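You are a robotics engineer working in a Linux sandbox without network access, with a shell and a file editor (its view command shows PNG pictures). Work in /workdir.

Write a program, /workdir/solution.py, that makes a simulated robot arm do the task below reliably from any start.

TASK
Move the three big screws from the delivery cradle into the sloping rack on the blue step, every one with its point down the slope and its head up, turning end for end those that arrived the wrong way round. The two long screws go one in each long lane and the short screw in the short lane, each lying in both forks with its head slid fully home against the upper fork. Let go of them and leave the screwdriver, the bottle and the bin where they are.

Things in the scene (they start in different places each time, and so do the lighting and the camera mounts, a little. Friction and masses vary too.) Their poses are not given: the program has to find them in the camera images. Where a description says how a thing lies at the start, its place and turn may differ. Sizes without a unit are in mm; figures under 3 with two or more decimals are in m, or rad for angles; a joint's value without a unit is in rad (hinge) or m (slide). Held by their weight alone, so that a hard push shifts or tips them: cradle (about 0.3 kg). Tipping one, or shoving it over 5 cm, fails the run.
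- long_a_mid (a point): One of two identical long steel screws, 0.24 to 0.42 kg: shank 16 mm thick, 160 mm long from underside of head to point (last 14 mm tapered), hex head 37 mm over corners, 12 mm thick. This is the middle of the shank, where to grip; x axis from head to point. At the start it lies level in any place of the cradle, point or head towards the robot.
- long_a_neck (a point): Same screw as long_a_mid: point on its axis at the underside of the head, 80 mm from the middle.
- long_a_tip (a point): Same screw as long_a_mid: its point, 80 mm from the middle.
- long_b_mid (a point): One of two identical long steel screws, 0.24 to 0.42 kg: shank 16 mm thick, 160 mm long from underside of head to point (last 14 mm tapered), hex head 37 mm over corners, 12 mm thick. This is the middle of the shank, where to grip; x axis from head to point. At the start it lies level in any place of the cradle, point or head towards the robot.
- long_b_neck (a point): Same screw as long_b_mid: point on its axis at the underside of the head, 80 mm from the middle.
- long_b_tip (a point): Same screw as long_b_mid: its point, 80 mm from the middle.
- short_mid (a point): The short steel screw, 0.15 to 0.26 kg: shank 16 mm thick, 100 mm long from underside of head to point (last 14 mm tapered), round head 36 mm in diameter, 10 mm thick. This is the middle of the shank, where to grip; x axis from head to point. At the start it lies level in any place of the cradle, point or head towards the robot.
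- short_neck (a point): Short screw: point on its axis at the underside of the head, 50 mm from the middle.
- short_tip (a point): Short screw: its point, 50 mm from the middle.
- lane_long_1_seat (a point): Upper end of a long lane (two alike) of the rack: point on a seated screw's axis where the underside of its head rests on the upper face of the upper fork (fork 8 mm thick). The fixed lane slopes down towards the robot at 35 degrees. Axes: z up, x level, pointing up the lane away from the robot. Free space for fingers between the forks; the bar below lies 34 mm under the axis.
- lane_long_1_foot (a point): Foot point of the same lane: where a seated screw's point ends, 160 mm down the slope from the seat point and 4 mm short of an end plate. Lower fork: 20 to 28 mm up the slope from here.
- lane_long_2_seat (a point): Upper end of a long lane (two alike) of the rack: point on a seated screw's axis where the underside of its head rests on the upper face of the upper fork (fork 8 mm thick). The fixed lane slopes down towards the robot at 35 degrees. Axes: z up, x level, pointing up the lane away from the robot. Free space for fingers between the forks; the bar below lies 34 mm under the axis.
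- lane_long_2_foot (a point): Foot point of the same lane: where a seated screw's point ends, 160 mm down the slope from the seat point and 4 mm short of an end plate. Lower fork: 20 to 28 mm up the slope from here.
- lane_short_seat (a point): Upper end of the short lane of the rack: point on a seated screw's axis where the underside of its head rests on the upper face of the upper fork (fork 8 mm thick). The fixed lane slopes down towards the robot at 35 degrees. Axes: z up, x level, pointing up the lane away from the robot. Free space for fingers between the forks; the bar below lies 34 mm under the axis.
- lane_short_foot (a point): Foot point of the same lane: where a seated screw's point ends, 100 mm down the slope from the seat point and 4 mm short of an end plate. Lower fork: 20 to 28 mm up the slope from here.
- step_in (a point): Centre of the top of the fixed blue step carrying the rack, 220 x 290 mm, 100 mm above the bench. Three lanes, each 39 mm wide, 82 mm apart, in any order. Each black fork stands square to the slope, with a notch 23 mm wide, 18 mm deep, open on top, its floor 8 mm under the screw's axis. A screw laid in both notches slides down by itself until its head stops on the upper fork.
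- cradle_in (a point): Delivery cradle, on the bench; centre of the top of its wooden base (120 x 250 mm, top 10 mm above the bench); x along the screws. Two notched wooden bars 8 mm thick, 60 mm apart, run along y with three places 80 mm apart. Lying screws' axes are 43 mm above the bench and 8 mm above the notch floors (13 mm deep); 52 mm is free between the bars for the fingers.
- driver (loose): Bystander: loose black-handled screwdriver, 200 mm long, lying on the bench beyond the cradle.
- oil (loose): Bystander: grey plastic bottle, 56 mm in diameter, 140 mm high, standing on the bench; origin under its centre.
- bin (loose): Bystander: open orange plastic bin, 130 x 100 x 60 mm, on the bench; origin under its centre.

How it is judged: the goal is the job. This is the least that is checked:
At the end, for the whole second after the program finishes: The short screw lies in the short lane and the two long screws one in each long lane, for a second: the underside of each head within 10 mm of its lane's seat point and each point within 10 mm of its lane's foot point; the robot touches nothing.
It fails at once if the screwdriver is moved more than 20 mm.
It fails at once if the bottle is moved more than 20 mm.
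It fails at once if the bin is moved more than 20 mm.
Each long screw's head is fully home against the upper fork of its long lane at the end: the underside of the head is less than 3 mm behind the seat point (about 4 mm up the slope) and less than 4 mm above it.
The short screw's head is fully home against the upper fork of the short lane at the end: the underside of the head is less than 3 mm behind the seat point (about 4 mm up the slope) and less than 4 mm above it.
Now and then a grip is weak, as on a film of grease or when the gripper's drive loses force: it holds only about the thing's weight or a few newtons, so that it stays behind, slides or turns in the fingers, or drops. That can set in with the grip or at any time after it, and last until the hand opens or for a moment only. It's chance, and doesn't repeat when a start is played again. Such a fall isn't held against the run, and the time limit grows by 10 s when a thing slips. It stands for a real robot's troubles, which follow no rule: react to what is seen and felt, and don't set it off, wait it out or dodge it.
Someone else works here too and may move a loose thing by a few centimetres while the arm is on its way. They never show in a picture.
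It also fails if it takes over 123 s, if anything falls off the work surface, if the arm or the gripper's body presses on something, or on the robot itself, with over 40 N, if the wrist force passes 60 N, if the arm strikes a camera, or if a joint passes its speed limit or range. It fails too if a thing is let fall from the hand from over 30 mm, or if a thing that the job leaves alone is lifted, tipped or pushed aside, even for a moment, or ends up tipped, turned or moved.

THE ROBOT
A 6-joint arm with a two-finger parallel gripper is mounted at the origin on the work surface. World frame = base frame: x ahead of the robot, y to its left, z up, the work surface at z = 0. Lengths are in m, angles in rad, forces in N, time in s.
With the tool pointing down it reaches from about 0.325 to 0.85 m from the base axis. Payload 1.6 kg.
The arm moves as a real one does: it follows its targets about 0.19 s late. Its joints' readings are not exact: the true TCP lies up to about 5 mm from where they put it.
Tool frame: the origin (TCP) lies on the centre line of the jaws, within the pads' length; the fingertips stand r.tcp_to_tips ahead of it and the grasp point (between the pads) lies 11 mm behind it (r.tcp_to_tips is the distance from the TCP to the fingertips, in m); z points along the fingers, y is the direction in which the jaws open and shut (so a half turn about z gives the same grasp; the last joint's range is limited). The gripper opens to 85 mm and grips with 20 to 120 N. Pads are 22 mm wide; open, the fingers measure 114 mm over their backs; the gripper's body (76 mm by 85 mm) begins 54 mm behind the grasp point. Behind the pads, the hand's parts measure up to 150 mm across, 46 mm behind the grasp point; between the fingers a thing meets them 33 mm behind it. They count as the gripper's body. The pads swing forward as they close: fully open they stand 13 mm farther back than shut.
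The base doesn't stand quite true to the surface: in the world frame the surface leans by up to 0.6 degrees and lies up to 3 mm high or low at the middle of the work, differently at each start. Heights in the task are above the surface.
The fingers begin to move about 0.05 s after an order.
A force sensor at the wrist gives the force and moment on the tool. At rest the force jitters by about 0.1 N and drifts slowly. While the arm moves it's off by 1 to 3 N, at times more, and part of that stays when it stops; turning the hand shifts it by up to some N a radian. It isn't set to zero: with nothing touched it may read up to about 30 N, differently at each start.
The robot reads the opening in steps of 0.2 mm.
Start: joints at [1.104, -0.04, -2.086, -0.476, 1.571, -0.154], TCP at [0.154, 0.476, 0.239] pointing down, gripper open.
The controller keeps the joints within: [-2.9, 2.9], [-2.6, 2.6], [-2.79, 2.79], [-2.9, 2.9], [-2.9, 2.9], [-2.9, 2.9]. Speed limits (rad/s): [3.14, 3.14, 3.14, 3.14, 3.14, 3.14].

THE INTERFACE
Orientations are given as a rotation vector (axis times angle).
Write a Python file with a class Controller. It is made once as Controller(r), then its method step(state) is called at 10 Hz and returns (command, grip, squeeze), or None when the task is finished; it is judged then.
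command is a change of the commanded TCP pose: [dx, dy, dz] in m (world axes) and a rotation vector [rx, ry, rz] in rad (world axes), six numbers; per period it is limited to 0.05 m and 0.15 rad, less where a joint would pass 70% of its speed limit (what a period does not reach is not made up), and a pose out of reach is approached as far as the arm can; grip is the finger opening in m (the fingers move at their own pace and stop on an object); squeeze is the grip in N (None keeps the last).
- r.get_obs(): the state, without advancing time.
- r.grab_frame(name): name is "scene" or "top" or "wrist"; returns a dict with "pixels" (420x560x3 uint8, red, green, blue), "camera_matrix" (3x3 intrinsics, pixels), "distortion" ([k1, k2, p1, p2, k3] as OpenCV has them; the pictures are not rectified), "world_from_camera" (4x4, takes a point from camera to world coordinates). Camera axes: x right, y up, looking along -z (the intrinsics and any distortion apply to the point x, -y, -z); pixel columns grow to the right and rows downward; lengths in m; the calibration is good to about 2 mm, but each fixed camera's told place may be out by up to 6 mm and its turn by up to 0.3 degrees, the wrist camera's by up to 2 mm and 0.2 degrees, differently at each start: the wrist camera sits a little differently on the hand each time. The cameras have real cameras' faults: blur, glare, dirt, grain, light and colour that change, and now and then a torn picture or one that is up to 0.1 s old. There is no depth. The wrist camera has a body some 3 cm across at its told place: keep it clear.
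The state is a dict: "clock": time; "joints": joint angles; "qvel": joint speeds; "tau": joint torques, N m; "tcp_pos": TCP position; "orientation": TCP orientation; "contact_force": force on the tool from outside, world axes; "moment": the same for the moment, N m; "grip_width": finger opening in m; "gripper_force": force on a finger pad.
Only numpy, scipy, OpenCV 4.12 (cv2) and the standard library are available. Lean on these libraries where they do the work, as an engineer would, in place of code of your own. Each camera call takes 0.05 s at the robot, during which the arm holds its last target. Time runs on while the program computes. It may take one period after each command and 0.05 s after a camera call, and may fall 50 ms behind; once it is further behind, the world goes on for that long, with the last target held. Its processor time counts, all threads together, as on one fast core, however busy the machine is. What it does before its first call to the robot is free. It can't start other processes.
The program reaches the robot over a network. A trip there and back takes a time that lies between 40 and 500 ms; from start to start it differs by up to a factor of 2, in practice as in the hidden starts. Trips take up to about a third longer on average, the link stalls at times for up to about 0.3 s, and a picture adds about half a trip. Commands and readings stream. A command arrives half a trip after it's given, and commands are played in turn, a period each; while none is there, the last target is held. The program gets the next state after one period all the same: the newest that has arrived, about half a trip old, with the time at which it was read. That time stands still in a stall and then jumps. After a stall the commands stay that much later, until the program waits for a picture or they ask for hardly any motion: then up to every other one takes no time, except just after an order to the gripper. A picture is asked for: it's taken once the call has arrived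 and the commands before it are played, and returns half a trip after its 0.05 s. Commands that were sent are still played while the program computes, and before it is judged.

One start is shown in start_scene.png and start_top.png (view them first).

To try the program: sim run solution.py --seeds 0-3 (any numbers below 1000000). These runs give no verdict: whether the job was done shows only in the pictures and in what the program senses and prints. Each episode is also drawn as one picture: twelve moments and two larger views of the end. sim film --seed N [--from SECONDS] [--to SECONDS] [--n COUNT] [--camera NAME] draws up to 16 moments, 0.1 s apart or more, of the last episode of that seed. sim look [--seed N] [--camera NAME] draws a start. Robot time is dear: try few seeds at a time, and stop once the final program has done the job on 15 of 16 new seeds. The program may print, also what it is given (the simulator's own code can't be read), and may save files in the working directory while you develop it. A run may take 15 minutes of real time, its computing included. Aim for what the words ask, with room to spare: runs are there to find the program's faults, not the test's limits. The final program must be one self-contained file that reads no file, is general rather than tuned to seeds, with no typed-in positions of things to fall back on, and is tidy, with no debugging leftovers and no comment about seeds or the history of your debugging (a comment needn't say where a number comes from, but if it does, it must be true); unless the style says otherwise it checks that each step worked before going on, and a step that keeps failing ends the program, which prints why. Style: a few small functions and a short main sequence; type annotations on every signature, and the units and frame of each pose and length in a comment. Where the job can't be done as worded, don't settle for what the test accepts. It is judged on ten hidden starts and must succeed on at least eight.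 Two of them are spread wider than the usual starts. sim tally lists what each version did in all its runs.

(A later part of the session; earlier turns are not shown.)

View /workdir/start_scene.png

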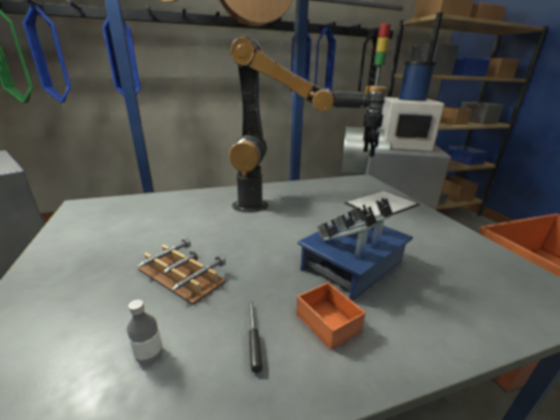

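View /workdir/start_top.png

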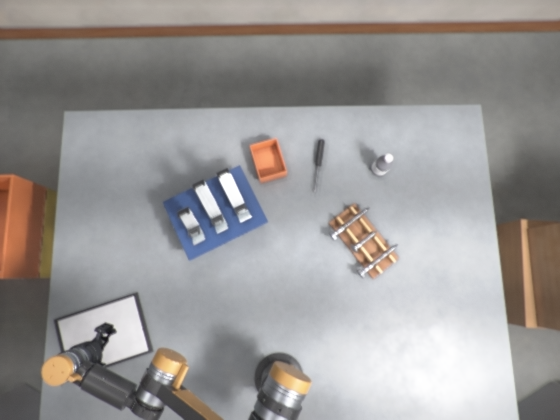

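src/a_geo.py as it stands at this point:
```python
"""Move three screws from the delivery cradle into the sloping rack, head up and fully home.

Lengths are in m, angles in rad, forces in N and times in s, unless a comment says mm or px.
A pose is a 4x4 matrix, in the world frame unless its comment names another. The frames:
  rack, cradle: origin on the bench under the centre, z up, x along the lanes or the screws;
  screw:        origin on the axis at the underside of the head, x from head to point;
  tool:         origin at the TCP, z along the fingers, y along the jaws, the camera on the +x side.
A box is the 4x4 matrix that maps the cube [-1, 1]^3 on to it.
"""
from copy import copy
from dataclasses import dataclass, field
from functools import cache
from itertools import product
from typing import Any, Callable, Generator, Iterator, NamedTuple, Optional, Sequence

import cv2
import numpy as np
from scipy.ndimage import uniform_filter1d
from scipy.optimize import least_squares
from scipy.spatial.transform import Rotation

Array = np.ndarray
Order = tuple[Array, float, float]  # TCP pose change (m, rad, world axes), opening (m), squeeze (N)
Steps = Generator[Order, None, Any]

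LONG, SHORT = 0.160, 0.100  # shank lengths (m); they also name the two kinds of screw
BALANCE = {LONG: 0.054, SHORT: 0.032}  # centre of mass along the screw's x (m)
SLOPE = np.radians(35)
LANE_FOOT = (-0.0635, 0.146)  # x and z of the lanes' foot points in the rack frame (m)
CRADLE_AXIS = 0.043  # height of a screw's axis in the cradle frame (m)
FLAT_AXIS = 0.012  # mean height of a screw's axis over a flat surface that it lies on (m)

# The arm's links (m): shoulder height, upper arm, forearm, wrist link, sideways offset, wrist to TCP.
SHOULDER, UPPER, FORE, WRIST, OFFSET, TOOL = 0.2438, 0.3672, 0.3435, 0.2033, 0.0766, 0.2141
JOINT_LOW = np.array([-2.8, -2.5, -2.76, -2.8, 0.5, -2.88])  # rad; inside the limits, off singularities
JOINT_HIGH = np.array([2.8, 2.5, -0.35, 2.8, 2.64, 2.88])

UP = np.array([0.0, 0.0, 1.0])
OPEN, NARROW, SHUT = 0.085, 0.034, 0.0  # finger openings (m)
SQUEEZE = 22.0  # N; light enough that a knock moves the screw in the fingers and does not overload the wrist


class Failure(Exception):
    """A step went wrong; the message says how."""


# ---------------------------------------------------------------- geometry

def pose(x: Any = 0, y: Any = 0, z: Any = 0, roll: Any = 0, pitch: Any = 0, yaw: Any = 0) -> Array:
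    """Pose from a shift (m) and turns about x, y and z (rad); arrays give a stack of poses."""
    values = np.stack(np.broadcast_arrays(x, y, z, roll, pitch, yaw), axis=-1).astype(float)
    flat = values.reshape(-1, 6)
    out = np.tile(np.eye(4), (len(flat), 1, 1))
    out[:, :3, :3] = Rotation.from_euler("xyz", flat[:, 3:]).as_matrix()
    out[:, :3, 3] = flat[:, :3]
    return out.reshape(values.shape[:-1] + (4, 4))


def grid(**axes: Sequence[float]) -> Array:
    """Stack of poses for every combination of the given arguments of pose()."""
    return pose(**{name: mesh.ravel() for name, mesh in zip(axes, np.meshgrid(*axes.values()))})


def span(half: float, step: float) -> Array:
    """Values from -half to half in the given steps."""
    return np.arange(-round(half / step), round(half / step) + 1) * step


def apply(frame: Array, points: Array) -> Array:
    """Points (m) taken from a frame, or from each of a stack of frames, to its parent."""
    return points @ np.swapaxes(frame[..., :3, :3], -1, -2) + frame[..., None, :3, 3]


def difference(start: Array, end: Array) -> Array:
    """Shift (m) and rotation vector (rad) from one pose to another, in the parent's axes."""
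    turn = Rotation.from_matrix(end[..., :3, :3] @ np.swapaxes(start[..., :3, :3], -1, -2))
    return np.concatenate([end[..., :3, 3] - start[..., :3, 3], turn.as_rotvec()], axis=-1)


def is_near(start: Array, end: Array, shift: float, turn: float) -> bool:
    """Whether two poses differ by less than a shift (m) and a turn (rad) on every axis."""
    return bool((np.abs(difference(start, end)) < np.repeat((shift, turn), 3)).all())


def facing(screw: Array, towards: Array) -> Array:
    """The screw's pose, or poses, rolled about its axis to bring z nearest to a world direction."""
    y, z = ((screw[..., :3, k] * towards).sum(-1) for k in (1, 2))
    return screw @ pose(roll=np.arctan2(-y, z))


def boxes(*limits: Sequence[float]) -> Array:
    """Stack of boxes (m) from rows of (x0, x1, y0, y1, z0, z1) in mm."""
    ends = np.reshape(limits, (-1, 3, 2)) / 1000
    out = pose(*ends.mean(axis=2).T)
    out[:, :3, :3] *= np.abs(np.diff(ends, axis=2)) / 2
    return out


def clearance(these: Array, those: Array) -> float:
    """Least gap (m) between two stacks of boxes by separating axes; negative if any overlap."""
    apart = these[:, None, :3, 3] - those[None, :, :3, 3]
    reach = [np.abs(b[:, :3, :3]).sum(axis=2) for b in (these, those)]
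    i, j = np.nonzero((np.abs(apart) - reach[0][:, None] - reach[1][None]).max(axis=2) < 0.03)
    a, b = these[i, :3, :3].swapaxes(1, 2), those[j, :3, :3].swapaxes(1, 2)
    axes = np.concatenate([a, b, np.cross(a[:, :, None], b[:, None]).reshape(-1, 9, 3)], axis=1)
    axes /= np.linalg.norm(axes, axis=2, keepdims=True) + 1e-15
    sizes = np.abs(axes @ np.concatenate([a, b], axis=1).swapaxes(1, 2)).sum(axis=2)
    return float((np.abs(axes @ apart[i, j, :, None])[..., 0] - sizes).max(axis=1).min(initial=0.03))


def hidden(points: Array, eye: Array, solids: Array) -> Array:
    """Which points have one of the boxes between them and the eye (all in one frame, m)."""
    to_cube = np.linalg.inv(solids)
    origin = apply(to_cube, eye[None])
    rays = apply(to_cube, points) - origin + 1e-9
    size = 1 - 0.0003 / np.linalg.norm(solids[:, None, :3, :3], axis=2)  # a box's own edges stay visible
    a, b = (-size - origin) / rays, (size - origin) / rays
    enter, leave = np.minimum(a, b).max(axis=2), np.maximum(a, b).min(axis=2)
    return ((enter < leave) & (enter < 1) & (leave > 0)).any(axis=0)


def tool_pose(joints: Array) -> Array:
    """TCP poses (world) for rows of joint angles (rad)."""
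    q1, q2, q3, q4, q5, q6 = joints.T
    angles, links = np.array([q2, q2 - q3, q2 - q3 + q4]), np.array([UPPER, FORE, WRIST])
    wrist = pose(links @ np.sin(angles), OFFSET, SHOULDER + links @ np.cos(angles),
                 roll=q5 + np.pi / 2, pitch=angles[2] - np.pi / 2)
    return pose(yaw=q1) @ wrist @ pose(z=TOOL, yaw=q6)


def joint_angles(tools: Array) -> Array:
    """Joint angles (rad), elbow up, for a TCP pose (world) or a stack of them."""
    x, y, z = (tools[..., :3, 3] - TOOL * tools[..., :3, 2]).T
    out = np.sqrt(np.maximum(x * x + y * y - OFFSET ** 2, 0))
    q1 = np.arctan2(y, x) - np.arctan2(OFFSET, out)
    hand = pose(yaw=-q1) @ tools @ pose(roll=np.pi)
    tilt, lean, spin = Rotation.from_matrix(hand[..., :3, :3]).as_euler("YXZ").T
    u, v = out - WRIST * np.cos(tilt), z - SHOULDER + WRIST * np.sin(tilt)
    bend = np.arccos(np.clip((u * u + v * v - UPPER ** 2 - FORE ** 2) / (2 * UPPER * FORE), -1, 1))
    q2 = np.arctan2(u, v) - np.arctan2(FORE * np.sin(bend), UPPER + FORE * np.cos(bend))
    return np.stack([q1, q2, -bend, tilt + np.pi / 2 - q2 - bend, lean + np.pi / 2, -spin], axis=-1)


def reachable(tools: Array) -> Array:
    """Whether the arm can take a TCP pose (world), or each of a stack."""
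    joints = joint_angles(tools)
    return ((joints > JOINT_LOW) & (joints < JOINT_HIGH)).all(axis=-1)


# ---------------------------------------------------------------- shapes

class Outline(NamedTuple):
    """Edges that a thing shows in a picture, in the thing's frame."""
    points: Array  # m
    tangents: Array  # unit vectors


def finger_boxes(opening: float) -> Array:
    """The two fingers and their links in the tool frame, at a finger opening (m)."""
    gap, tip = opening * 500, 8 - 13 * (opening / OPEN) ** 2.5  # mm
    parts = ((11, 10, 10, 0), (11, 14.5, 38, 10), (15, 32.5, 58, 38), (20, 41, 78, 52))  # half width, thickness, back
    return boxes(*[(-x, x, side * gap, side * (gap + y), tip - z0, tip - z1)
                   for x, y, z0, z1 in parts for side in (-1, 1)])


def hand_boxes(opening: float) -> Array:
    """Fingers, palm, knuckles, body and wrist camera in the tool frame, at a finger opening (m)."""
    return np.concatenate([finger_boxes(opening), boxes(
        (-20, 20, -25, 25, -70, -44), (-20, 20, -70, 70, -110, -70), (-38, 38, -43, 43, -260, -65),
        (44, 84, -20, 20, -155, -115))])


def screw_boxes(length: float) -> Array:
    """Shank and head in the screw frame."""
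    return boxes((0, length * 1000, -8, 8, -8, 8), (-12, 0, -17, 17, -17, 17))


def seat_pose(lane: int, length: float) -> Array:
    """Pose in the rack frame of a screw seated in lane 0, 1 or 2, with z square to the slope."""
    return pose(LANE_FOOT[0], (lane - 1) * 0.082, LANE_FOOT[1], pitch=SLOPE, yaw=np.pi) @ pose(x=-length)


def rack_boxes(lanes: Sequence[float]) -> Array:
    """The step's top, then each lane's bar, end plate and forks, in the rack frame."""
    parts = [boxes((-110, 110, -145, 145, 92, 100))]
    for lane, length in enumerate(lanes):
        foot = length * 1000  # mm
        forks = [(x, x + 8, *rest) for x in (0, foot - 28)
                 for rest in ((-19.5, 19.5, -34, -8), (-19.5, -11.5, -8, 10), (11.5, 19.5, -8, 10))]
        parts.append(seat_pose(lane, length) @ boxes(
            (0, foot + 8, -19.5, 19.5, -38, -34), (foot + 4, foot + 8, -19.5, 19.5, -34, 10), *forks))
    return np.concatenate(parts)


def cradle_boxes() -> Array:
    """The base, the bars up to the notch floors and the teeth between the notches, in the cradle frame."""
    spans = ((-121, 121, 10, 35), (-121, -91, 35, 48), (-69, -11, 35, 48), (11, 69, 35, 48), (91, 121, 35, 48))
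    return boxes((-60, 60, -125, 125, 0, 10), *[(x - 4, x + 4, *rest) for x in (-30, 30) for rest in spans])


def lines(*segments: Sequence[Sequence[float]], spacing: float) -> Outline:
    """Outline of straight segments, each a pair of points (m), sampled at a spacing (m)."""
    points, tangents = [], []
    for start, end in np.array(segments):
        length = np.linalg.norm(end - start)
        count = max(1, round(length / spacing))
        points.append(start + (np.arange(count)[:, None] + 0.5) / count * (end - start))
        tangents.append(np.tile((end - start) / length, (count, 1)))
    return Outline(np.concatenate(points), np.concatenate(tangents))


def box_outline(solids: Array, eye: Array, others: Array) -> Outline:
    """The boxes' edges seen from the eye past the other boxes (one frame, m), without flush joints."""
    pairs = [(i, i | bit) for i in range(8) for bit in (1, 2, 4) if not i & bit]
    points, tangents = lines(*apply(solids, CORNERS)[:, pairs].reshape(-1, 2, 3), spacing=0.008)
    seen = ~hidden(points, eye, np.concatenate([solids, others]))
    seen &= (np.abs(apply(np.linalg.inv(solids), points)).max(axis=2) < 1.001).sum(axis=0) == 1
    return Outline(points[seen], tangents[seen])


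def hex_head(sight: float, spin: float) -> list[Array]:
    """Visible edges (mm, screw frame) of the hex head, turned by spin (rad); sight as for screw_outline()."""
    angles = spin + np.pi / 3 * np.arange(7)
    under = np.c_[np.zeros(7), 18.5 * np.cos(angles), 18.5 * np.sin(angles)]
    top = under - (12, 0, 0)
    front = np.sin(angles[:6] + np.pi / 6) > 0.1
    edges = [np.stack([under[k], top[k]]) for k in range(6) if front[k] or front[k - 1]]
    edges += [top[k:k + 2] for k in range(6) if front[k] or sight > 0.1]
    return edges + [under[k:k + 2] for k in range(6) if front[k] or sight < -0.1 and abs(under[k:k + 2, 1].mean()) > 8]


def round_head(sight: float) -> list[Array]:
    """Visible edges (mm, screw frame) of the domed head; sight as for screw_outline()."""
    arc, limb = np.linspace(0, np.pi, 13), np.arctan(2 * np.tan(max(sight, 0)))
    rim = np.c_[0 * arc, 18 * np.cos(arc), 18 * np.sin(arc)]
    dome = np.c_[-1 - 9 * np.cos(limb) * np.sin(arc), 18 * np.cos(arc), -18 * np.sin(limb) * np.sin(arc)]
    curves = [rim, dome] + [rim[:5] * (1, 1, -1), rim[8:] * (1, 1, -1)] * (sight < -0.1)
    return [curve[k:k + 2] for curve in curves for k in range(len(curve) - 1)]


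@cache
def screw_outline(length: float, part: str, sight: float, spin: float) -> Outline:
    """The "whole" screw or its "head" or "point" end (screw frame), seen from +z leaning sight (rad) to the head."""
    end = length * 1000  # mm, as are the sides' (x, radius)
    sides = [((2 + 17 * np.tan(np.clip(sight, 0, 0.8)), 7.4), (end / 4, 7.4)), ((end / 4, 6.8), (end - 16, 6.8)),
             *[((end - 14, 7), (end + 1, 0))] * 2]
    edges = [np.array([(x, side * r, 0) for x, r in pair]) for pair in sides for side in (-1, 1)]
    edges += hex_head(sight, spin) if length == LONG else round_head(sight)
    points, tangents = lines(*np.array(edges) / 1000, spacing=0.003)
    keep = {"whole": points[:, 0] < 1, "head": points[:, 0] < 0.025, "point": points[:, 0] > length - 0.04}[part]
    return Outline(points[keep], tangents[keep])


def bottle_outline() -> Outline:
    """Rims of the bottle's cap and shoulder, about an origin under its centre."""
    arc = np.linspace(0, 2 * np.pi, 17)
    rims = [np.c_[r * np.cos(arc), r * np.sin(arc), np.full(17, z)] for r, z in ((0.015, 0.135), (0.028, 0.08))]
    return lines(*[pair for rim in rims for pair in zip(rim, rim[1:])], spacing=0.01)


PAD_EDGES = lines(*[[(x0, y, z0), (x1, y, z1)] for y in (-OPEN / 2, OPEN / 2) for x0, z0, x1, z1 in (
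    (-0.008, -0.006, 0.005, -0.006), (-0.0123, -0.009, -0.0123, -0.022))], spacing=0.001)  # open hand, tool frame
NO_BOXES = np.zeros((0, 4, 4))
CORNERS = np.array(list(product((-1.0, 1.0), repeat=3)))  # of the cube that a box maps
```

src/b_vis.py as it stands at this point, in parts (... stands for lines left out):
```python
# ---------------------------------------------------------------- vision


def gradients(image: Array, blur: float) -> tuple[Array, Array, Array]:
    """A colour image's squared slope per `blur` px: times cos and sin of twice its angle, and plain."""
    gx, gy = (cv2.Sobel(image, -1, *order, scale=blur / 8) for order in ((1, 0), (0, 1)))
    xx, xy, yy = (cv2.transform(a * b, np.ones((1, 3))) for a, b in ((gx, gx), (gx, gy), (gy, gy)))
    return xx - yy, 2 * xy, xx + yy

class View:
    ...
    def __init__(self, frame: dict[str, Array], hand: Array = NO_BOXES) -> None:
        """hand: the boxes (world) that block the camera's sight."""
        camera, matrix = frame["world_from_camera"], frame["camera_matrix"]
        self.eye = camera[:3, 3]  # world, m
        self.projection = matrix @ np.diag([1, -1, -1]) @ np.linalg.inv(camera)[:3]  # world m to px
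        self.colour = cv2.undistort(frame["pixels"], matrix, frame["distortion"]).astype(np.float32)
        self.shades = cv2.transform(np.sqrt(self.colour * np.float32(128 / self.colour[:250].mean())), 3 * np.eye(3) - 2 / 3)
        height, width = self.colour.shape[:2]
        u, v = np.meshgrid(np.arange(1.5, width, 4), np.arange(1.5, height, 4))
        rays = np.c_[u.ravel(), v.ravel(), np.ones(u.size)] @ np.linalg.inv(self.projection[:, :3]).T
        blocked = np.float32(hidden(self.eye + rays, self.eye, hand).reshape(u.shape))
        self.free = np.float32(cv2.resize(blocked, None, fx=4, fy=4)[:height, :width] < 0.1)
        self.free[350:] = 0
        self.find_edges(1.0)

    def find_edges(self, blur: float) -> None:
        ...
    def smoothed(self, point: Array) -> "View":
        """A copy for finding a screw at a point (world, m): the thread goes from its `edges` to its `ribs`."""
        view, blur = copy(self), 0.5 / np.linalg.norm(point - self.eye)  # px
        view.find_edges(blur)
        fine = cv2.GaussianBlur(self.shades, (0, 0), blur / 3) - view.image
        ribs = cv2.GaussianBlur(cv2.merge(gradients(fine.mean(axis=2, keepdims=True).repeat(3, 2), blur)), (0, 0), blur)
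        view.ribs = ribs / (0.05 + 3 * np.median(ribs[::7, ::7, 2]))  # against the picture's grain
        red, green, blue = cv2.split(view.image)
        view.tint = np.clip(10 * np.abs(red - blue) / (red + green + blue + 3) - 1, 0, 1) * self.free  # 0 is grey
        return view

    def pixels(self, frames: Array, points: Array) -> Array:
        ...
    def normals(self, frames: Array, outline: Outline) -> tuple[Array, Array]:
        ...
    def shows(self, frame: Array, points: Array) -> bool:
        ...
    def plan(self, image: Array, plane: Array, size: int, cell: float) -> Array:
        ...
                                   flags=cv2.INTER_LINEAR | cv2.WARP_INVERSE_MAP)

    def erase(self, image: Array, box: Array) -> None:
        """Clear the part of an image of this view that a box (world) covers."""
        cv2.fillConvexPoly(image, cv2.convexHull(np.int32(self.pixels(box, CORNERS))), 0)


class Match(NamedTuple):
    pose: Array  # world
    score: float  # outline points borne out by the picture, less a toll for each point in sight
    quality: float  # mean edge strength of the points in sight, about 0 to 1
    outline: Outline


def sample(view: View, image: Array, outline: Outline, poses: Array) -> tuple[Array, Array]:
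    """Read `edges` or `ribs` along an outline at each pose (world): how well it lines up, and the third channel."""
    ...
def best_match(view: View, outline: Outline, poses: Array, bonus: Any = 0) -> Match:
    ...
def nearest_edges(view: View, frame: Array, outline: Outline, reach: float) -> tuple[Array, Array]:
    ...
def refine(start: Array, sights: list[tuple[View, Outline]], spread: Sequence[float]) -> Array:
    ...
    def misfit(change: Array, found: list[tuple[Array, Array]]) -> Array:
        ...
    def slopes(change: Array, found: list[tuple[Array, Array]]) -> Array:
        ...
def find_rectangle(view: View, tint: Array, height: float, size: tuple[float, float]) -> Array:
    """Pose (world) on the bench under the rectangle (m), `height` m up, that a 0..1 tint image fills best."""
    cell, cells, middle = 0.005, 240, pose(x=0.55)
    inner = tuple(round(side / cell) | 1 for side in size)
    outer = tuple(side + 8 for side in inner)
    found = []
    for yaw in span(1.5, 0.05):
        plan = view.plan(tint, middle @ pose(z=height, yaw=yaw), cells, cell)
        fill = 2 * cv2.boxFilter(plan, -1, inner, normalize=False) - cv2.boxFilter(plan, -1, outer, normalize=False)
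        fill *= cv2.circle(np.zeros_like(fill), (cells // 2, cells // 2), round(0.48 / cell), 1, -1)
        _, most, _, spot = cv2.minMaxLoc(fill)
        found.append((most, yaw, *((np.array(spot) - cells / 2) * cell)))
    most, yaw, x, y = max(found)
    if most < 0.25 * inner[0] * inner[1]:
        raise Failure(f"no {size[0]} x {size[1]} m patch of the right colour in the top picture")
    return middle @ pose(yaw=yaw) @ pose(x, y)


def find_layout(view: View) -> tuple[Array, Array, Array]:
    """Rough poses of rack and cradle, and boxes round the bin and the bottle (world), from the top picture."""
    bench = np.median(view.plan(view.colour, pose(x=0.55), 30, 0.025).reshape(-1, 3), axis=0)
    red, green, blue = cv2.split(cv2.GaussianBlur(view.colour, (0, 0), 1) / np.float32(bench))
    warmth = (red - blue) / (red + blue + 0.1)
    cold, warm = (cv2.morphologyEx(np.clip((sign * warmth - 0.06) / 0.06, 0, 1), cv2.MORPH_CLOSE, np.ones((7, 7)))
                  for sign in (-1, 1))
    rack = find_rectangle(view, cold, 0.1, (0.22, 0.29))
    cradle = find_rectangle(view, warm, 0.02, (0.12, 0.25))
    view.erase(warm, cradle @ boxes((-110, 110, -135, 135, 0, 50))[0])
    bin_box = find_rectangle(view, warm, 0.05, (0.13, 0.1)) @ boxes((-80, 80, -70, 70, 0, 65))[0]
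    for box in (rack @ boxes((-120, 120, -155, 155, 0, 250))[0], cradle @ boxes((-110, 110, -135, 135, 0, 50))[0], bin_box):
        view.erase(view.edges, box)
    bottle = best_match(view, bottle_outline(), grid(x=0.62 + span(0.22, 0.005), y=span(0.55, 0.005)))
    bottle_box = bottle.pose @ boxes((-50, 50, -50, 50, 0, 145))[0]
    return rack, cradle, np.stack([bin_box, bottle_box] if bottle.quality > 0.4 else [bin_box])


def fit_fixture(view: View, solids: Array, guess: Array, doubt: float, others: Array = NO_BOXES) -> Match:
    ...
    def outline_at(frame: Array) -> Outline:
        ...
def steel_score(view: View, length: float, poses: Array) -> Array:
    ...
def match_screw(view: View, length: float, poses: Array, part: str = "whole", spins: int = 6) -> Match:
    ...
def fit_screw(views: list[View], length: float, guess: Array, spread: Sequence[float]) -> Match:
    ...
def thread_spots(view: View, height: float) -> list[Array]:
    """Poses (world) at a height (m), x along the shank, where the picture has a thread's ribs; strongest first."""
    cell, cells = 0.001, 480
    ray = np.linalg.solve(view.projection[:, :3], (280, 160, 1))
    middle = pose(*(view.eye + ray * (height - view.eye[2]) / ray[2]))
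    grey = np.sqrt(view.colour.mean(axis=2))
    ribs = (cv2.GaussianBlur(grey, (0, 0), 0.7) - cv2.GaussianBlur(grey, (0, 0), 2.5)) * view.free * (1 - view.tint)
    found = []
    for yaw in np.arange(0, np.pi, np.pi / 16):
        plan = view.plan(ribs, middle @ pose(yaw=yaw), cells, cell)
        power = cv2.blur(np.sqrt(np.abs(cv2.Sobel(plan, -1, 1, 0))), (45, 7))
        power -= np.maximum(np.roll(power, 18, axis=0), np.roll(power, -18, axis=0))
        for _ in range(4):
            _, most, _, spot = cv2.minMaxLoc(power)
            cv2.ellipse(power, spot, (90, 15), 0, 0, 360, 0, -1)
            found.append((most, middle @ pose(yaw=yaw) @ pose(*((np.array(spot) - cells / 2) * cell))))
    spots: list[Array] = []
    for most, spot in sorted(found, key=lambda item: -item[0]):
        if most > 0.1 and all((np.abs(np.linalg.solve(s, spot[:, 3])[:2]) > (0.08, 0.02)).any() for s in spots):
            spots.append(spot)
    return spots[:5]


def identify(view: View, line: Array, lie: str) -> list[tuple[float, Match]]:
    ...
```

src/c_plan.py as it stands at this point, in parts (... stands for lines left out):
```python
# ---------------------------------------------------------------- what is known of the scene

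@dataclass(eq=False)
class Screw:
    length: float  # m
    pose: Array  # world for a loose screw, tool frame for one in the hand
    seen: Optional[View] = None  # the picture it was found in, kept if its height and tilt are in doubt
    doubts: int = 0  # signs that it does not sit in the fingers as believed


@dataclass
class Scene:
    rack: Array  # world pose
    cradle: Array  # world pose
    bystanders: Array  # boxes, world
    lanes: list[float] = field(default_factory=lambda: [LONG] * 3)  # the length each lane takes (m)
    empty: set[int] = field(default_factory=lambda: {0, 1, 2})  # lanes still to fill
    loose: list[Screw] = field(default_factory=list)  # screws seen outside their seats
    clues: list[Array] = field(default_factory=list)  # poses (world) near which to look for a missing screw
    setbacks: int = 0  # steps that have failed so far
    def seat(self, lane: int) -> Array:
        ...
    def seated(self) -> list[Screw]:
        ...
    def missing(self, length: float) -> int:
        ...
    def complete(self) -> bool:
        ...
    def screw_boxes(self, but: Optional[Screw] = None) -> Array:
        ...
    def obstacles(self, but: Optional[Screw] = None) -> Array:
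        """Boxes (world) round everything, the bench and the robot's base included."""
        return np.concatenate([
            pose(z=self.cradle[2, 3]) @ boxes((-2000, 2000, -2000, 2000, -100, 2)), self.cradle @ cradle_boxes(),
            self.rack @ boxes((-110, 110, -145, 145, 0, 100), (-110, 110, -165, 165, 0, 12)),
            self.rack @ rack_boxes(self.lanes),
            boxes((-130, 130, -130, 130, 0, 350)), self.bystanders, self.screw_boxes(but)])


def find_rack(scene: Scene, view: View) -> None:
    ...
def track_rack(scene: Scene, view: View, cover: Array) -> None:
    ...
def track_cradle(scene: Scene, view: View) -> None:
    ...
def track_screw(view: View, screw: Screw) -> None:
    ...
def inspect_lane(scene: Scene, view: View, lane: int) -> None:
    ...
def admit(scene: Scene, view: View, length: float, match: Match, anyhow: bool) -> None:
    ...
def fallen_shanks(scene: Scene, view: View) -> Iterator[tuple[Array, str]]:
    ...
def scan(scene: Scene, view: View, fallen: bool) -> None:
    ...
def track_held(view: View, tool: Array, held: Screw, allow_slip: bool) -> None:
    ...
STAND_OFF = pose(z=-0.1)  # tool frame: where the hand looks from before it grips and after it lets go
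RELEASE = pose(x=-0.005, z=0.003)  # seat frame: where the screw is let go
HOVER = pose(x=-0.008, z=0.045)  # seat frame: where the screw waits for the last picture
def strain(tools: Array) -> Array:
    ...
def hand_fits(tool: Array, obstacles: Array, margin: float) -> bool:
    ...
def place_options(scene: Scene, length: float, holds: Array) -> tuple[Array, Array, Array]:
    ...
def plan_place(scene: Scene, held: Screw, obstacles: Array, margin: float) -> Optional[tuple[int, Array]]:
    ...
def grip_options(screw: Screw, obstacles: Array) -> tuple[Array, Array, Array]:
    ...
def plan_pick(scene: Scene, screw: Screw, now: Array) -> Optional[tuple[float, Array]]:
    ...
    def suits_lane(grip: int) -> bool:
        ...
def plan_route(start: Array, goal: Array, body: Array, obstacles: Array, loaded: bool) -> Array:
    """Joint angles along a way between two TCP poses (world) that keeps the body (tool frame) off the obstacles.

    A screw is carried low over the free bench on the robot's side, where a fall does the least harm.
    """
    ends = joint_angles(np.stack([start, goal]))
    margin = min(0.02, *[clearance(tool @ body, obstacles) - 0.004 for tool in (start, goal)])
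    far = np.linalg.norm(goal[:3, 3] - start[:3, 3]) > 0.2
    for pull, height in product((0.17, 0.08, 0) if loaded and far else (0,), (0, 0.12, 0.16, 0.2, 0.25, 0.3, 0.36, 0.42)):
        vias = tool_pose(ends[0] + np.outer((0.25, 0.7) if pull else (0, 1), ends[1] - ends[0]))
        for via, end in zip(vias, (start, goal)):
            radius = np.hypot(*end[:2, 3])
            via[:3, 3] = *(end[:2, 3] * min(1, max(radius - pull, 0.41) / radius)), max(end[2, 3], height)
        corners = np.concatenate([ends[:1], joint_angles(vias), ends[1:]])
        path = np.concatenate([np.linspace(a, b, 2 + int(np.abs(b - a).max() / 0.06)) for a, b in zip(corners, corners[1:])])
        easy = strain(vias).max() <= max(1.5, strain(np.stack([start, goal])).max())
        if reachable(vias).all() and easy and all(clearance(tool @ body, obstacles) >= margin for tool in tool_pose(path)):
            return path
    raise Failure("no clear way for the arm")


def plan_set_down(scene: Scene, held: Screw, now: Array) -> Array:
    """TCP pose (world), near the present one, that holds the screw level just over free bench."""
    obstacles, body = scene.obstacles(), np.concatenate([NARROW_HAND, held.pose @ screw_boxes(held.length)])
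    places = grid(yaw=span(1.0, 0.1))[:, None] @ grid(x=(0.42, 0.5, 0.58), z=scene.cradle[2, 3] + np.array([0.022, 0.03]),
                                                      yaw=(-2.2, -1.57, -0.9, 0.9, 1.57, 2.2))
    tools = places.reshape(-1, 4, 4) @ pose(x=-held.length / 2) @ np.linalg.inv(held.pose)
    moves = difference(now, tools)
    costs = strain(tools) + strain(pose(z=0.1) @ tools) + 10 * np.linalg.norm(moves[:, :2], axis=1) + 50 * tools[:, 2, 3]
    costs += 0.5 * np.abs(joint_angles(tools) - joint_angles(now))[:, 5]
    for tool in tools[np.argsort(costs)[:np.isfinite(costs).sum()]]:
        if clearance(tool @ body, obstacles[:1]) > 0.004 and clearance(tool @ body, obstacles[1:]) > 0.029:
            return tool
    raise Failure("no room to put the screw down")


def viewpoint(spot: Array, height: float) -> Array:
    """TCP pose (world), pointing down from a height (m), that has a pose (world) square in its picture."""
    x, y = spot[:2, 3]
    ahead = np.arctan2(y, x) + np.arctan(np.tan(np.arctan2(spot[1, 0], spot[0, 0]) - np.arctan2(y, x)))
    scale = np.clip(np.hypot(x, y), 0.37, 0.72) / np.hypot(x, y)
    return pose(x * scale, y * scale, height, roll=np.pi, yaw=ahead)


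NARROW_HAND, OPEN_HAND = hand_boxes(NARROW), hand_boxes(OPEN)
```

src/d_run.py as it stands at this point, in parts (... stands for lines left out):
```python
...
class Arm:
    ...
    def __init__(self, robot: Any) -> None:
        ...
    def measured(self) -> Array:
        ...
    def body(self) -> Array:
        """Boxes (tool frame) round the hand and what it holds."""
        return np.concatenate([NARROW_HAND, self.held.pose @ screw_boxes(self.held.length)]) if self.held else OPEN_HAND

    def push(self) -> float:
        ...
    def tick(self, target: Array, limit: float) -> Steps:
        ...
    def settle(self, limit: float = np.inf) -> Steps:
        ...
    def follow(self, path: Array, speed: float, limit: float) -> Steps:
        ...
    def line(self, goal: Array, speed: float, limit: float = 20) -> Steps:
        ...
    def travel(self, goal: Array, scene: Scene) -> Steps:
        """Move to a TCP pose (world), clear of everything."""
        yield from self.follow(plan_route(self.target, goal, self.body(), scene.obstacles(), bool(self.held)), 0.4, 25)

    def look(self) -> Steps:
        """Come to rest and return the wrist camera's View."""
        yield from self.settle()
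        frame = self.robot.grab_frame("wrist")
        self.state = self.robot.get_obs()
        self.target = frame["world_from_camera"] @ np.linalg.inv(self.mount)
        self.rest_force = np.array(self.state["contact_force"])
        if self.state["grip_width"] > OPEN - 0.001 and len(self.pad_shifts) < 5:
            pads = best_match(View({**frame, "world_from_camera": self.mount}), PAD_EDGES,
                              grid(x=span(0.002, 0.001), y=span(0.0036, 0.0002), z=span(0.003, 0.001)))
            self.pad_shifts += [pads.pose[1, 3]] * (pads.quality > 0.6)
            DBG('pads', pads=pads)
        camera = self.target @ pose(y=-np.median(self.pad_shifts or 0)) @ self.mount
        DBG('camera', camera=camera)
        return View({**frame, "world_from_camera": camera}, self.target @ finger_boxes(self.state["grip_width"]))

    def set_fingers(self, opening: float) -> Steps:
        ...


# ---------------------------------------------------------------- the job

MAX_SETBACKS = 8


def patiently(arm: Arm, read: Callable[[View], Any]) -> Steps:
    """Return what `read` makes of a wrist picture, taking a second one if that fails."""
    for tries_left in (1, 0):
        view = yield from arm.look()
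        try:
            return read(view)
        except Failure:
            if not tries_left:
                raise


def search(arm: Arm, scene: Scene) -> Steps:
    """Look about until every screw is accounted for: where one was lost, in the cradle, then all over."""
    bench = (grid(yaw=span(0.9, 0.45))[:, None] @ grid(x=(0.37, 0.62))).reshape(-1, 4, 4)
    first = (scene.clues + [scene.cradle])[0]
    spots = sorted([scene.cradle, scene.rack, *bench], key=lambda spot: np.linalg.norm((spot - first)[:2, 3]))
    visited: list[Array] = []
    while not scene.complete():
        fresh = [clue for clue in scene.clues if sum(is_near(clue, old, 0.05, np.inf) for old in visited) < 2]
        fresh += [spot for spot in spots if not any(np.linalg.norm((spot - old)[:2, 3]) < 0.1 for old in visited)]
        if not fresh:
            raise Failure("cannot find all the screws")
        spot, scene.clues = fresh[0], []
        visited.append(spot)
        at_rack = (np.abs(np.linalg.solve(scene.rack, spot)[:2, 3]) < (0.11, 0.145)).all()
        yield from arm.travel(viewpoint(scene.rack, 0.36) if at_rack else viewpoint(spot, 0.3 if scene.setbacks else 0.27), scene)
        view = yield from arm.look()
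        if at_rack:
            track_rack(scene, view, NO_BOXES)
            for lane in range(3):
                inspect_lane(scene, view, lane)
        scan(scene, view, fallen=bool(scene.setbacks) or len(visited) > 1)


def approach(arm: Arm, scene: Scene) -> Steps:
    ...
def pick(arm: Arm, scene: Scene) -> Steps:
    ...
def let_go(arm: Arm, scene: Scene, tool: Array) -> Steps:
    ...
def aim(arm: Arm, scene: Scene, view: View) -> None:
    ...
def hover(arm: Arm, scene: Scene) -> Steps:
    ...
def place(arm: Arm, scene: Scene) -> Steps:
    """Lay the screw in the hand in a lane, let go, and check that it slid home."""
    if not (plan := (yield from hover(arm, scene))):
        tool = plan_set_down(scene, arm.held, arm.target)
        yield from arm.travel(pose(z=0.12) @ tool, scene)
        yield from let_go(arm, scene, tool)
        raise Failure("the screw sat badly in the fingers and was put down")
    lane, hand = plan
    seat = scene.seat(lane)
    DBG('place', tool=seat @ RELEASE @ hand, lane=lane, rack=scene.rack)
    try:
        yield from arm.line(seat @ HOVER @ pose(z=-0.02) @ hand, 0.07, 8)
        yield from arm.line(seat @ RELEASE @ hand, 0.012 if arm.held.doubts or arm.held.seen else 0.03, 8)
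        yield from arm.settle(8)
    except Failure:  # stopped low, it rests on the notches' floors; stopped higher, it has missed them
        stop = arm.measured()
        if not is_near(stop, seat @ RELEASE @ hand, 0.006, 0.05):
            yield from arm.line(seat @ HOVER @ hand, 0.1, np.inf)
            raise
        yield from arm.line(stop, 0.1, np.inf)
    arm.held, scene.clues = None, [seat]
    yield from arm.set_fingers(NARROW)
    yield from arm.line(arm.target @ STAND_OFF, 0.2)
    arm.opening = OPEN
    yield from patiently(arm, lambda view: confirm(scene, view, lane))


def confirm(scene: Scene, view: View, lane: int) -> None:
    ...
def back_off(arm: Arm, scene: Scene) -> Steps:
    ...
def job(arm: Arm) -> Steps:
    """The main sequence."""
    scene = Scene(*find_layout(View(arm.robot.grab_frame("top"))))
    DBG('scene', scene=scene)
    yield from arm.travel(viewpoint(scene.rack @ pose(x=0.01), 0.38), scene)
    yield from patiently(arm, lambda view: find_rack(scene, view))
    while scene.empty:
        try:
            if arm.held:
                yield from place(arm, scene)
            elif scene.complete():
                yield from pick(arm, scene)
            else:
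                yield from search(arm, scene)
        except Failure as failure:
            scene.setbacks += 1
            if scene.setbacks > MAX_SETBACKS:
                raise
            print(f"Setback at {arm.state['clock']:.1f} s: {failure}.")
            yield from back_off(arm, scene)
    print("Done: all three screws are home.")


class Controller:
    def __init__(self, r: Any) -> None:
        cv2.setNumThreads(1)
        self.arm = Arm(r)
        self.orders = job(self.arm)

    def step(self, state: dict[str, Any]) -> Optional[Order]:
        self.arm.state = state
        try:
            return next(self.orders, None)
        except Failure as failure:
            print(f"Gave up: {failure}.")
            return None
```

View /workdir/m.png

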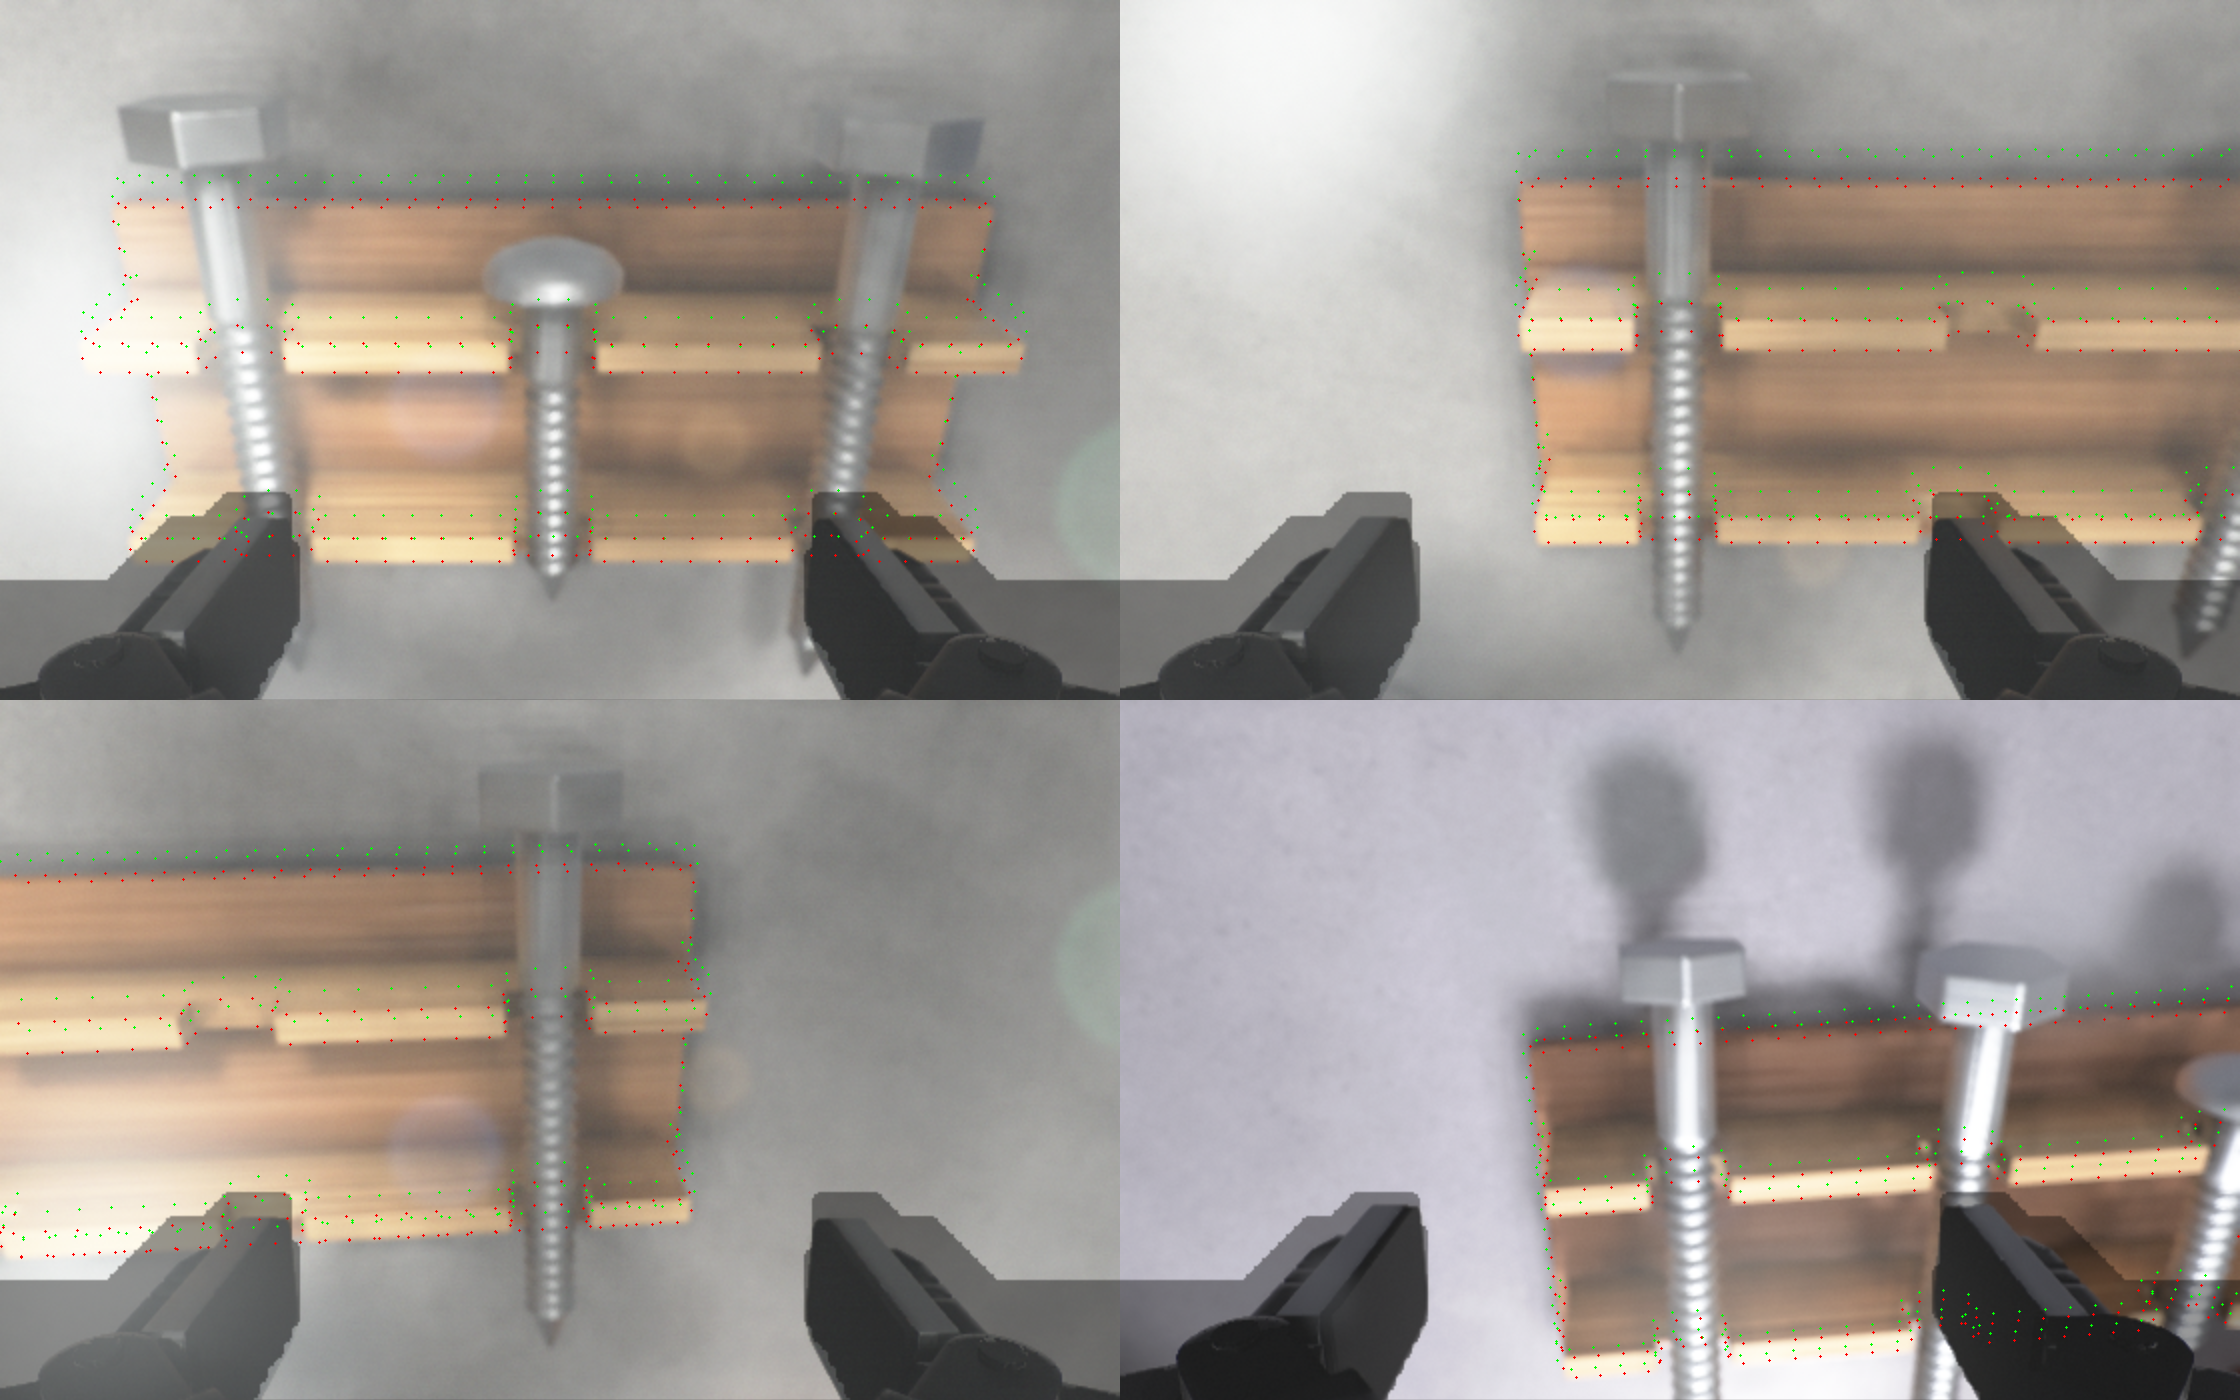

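```bash
cd /workdir && cp -r src src_v7 && python3 - <<'E'
import re
def sub(f,*pairs):
    s=open('src/'+f).read()
    for a,b in pairs:
        assert s.count(a)==1,(f,a,s.count(a))
        s=s.replace(a,b)
    open('src/'+f,'w').write(s)
sub('a_geo.py',
('''NO_BOXES = np.zeros((0, 4, 4))
CORNERS = np.array(list(product((-1.0, 1.0), repeat=3)))  # of the cube that a box maps
''','''NARROW_HAND, OPEN_HAND = hand_boxes(NARROW), hand_boxes(OPEN)  # tool frame
'''),
('''UP = np.array([0.0, 0.0, 1.0])
''','''UP = np.array([0.0, 0.0, 1.0])
NO_BOXES = np.zeros((0, 4, 4))
CORNERS = np.array(list(product((-1.0, 1.0), repeat=3)))  # of the cube that a box maps
'''),
('''JOINT_LOW = np.array([-2.8, -2.5, -2.76, -2.8, 0.5, -2.88])  # rad; inside the limits, off singularities
''','''# The joint ranges used (rad): inside the limits and away from singularities.
JOINT_LOW = np.array([-2.8, -2.5, -2.76, -2.8, 0.5, -2.88])
'''),
('''    parts = ((11, 10, 10, 0), (11, 14.5, 38, 10), (15, 32.5, 58, 38), (20, 41, 78, 52))  # half width, thickness, back
''','''    # Per part (mm): half width, thickness, and how far behind the tip it begins and ends.
    parts = ((11, 10, 10, 0), (11, 14.5, 38, 10), (15, 32.5, 58, 38), (20, 41, 78, 52))
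'''),
('''    return edges + [under[k:k + 2] for k in range(6) if front[k] or sight < -0.1 and abs(under[k:k + 2, 1].mean()) > 8]
''','''    beside_shank = np.abs(under[:6, 1] + under[1:, 1]) > 16
    return edges + [under[k:k + 2] for k in range(6) if front[k] or sight < -0.1 and beside_shank[k]]
'''),
('''    spans = ((-121, 121, 10, 35), (-121, -91, 35, 48), (-69, -11, 35, 48), (11, 69, 35, 48), (91, 121, 35, 48))
''','''    teeth = [(y0, y1, 35, 48) for y0, y1 in ((-121, -91), (-69, -11), (11, 69), (91, 121))]  # mm
    spans = [(-121, 121, 10, 35), *teeth]
'''),
('''# ---------------------------------------------------------------- vision

''','''# ---------------------------------------------------------------- vision

''') if False else ('"""Rims of the bottle\'s cap and shoulder, about an origin under its centre."""','"""Rims of the bottle\'s cap and shoulder (m), about an origin under its centre."""'),
)
sub('b_vis.py',
('''        self.shades = cv2.transform(np.sqrt(self.colour * np.float32(128 / self.colour[:250].mean())), 3 * np.eye(3) - 2 / 3)
''','''        exposed = self.colour * np.float32(128 / self.colour[:250].mean())
        self.shades = cv2.transform(np.sqrt(exposed), 3 * np.eye(3) - 2 / 3)  # colour differences tripled
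'''),
('''        self.free[350:] = 0
''','''        self.free[350:] = 0  # px; these rows show the robot itself
'''),
('''        ribs = cv2.GaussianBlur(cv2.merge(gradients(fine.mean(axis=2, keepdims=True).repeat(3, 2), blur)), (0, 0), blur)
''','''        fine = fine.mean(axis=2, keepdims=True).repeat(3, axis=2)
        ribs = cv2.GaussianBlur(cv2.merge(gradients(fine, blur)), (0, 0), blur)
'''),
('''class Match(NamedTuple):
''','''class Match(NamedTuple):
    """How well an outline at a pose agrees with a picture."""
'''),
('''    view.erase(warm, cradle @ boxes((-110, 110, -135, 135, 0, 50))[0])
''','''    cradle_box = cradle @ boxes((-110, 110, -135, 135, 0, 50))[0]
    view.erase(warm, cradle_box)
'''),
('''cradle @ boxes((-110, 110, -135, 135, 0, 50))[0], bin_box):''','''cradle_box, bin_box):'''),
('''    cell, cells, middle = 0.005, 240, pose(x=0.55)
''','''    cell, cells, middle = 0.005, 240, pose(x=0.55)  # a map of the whole work area: m per cell, cells, world pose
'''),
('''    cell, cells = 0.001, 480
''','''    cell, cells = 0.001, 480  # a map of what the picture shows: m per cell, cells
'''),
)
sub('c_plan.py',
('''class Screw:
''','''class Screw:
    """A screw that has been seen."""
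'''),
('''class Scene:
''','''class Scene:
    """Where things are and how far the job has got."""
'''),
('''    if not view.shows(scene.cradle, np.array([(0, 0, CRADLE_AXIS)])) and \\
            np.linalg.norm(view.eye[:2] - scene.cradle[:2, 3]) > 0.2:
        return
''','''    overhead = np.linalg.norm(view.eye[:2] - scene.cradle[:2, 3]) <= 0.2
    if not overhead and not view.shows(scene.cradle, np.array([(0, 0, CRADLE_AXIS)])):
        return
'''),
('''    for pull, height in product((0.17, 0.08, 0) if loaded and far else (0,), (0, 0.12, 0.16, 0.2, 0.25, 0.3, 0.36, 0.42)):
''','''    pulls = (0.17, 0.08, 0) if loaded and far else (0,)  # m, towards the base axis
    for pull, height in product(pulls, (0, 0.12, 0.16, 0.2, 0.25, 0.3, 0.36, 0.42)):
'''),
('''        path = np.concatenate([np.linspace(a, b, 2 + int(np.abs(b - a).max() / 0.06)) for a, b in zip(corners, corners[1:])])
        easy = strain(vias).max() <= max(1.5, strain(np.stack([start, goal])).max())
        if reachable(vias).all() and easy and all(clearance(tool @ body, obstacles) >= margin for tool in tool_pose(path)):
''','''        path = np.concatenate([np.linspace(a, b, 2 + int(np.abs(b - a).max() / 0.06))
                               for a, b in zip(corners, corners[1:])])
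        easy = reachable(vias).all() and strain(vias).max() <= max(1.5, strain(np.stack([start, goal])).max())
        if easy and all(clearance(tool @ body, obstacles) >= margin for tool in tool_pose(path)):
'''),
('''    obstacles, body = scene.obstacles(), np.concatenate([NARROW_HAND, held.pose @ screw_boxes(held.length)])
    places = grid(yaw=span(1.0, 0.1))[:, None] @ grid(x=(0.42, 0.5, 0.58), z=scene.cradle[2, 3] + np.array([0.022, 0.03]),
                                                      yaw=(-2.2, -1.57, -0.9, 0.9, 1.57, 2.2))
''','''    beyond_cradle = scene.cradle @ boxes((60, 400, -220, 220, 0, 30))  # the screwdriver lies somewhere here
    obstacles = np.concatenate([scene.obstacles(), beyond_cradle])
    body = np.concatenate([NARROW_HAND, held.pose @ screw_boxes(held.length)])
    places = grid(yaw=span(1.0, 0.1))[:, None] @ grid(
        x=(0.42, 0.5, 0.58), z=scene.cradle[2, 3] + np.array([0.022, 0.03]), yaw=(-2.2, -1.57, -0.9, 0.9, 1.57, 2.2))
'''),
('''    moves = difference(now, tools)
    costs = strain(tools) + strain(pose(z=0.1) @ tools) + 10 * np.linalg.norm(moves[:, :2], axis=1) + 50 * tools[:, 2, 3]
''','''    costs = strain(tools) + strain(pose(z=0.1) @ tools) + 50 * tools[:, 2, 3]
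    costs += 10 * np.linalg.norm(difference(now, tools)[:, :2], axis=1)
'''),
('''NARROW_HAND, OPEN_HAND = hand_boxes(NARROW), hand_boxes(OPEN)


''',''),
('''    """Boxes (world) round everything, the bench and the robot's base included."""''','''    """Boxes (world) round everything, the robot's base included; the bench comes first."""'''),
)
sub('d_run.py',
('''def patiently(arm: Arm, read''','''def patiently(arm: Arm, read'''),
('''def search(arm: Arm''','''def survey(arm: Arm) -> Steps:
    """Return the Scene: its rough layout from the top picture, then the rack from close by."""
    start = arm.target  # world; from here the arm does not hide the bench from the top camera
    for tries_left in (2, 1, 0):
        scene = None
        try:
            scene = Scene(*find_layout(View(arm.robot.grab_frame("top"))))
            DBG('scene', scene=scene)
            yield from arm.travel(viewpoint(scene.rack @ pose(x=0.01), 0.38), scene)
            yield from patiently(arm, lambda view: find_rack(scene, view))
            return scene
        except Failure as failure:
            if not tries_left:
                raise
            print(f"Surveying again: {failure}.")
            if scene:
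                yield from arm.travel(start, scene)
            yield from arm.settle()


def search(arm: Arm'''),
('''    scene = Scene(*find_layout(View(arm.robot.grab_frame("top"))))
    DBG('scene', scene=scene)
    yield from arm.travel(viewpoint(scene.rack @ pose(x=0.01), 0.38), scene)
    yield from patiently(arm, lambda view: find_rack(scene, view))
    while''','''    scene = yield from survey(arm)
    while'''),
('''        yield from arm.travel(viewpoint(scene.rack, 0.36) if at_rack else viewpoint(spot, 0.3 if scene.setbacks else 0.27), scene)
''','''        height = 0.36 if at_rack else 0.3 if scene.setbacks else 0.27  # of the TCP, m
        yield from arm.travel(viewpoint(scene.rack if at_rack else spot, height), scene)
'''),
('''        yield from arm.travel(pose(z=0.12) @ tool, scene)
''','''        yield from arm.travel(pose(z=0.12) @ tool, scene)
        yield from arm.look()  # zeroes the force with the hand at its new turn
'''),
('''        """Come to rest and return the wrist camera's View."""''','''        """Come to rest, zero the force and return the wrist camera's View."""'''),
('''        yield from self.follow(plan_route(self.target, goal, self.body(), scene.obstacles(), bool(self.held)), 0.4, 25)
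''','''        path = plan_route(self.target, goal, self.body(), scene.obstacles(), loaded=bool(self.held))
        yield from self.follow(path, speed=0.4, limit=25)
'''),
('''        return np.concatenate([NARROW_HAND, self.held.pose @ screw_boxes(self.held.length)]) if self.held else OPEN_HAND
''','''        if not self.held:
            return OPEN_HAND
        return np.concatenate([NARROW_HAND, self.held.pose @ screw_boxes(self.held.length)])
'''),
('''class Controller:
''','''class Controller:
    """Plays the job, one order for each state."""

'''),
('''Optional[Order]:
''','''Optional[Order]:
        """The next order, or None once the job is done or given up."""
'''),
)
E
cat > mk.sh <<'E'
cd /workdir; cat src/[a-d]_*.py | grep -v 'DBG(' | python3 -c "
import sys,re
s=sys.stdin.read()
s=re.sub(r'\n+(# -{20,} [^\n]*)\n+',r'\n\n\n\1\n\n',s)
s=re.sub(r'\n{4,}','\n\n\n',s)
open('solution.py','w').write(s.rstrip()+'\n')"
E
bash mk.sh; python3 -m py_compile solution.py; awk 'length>120{print FILENAME":"NR": "length}' solution.py; wc -l solution.py; python3 - <<'E'
import ast,re
s=open('/workdir/solution.py').read();t=ast.parse(s)
for n in ast.walk(t):
    if isinstance(n,ast.FunctionDef):
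        if n.returns is None or any(a.annotation is None and a.arg!='self' for a in n.args.args+([n.args.vararg] if n.args.vararg else [])+([n.args.kwarg] if n.args.kwarg else [])): print('ann',n.name)
        if not ast.get_docstring(n): print('doc',n.name)
        names={x.id for x in ast.walk(n) if isinstance(x,ast.Name) and isinstance(x.ctx,ast.Load)}
        for a in n.args.args:
            if a.arg not in names: print('unused arg',n.name,a.arg)
        for x in ast.walk(n):
            if isinstance(x,ast.Name) and isinstance(x.ctx,ast.Store) and x.id not in names and x.id!='_': print('unused var',n.name,x.id)
for n in t.body:
    for nm in ([a.asname or a.name for a in n.names] if isinstance(n,(ast.Import,ast.ImportFrom)) else [n.name] if hasattr(n,'name') else [x.id for g in getattr(n,'targets',[]) for x in ast.walk(g) if isinstance(x,ast.Name)]):
        if len(re.findall(r'\b'+nm+r'\b',s))<2: print('unused',nm)
E
grep -n -i 'seed\|debug\|DBG\|open(' solution.py
```

```text
1166 solution.py
unused var find_layout green
doc misfit
doc slopes
doc outline_at
doc suits_lane
doc __init__
doc __init__
unused Controller
```

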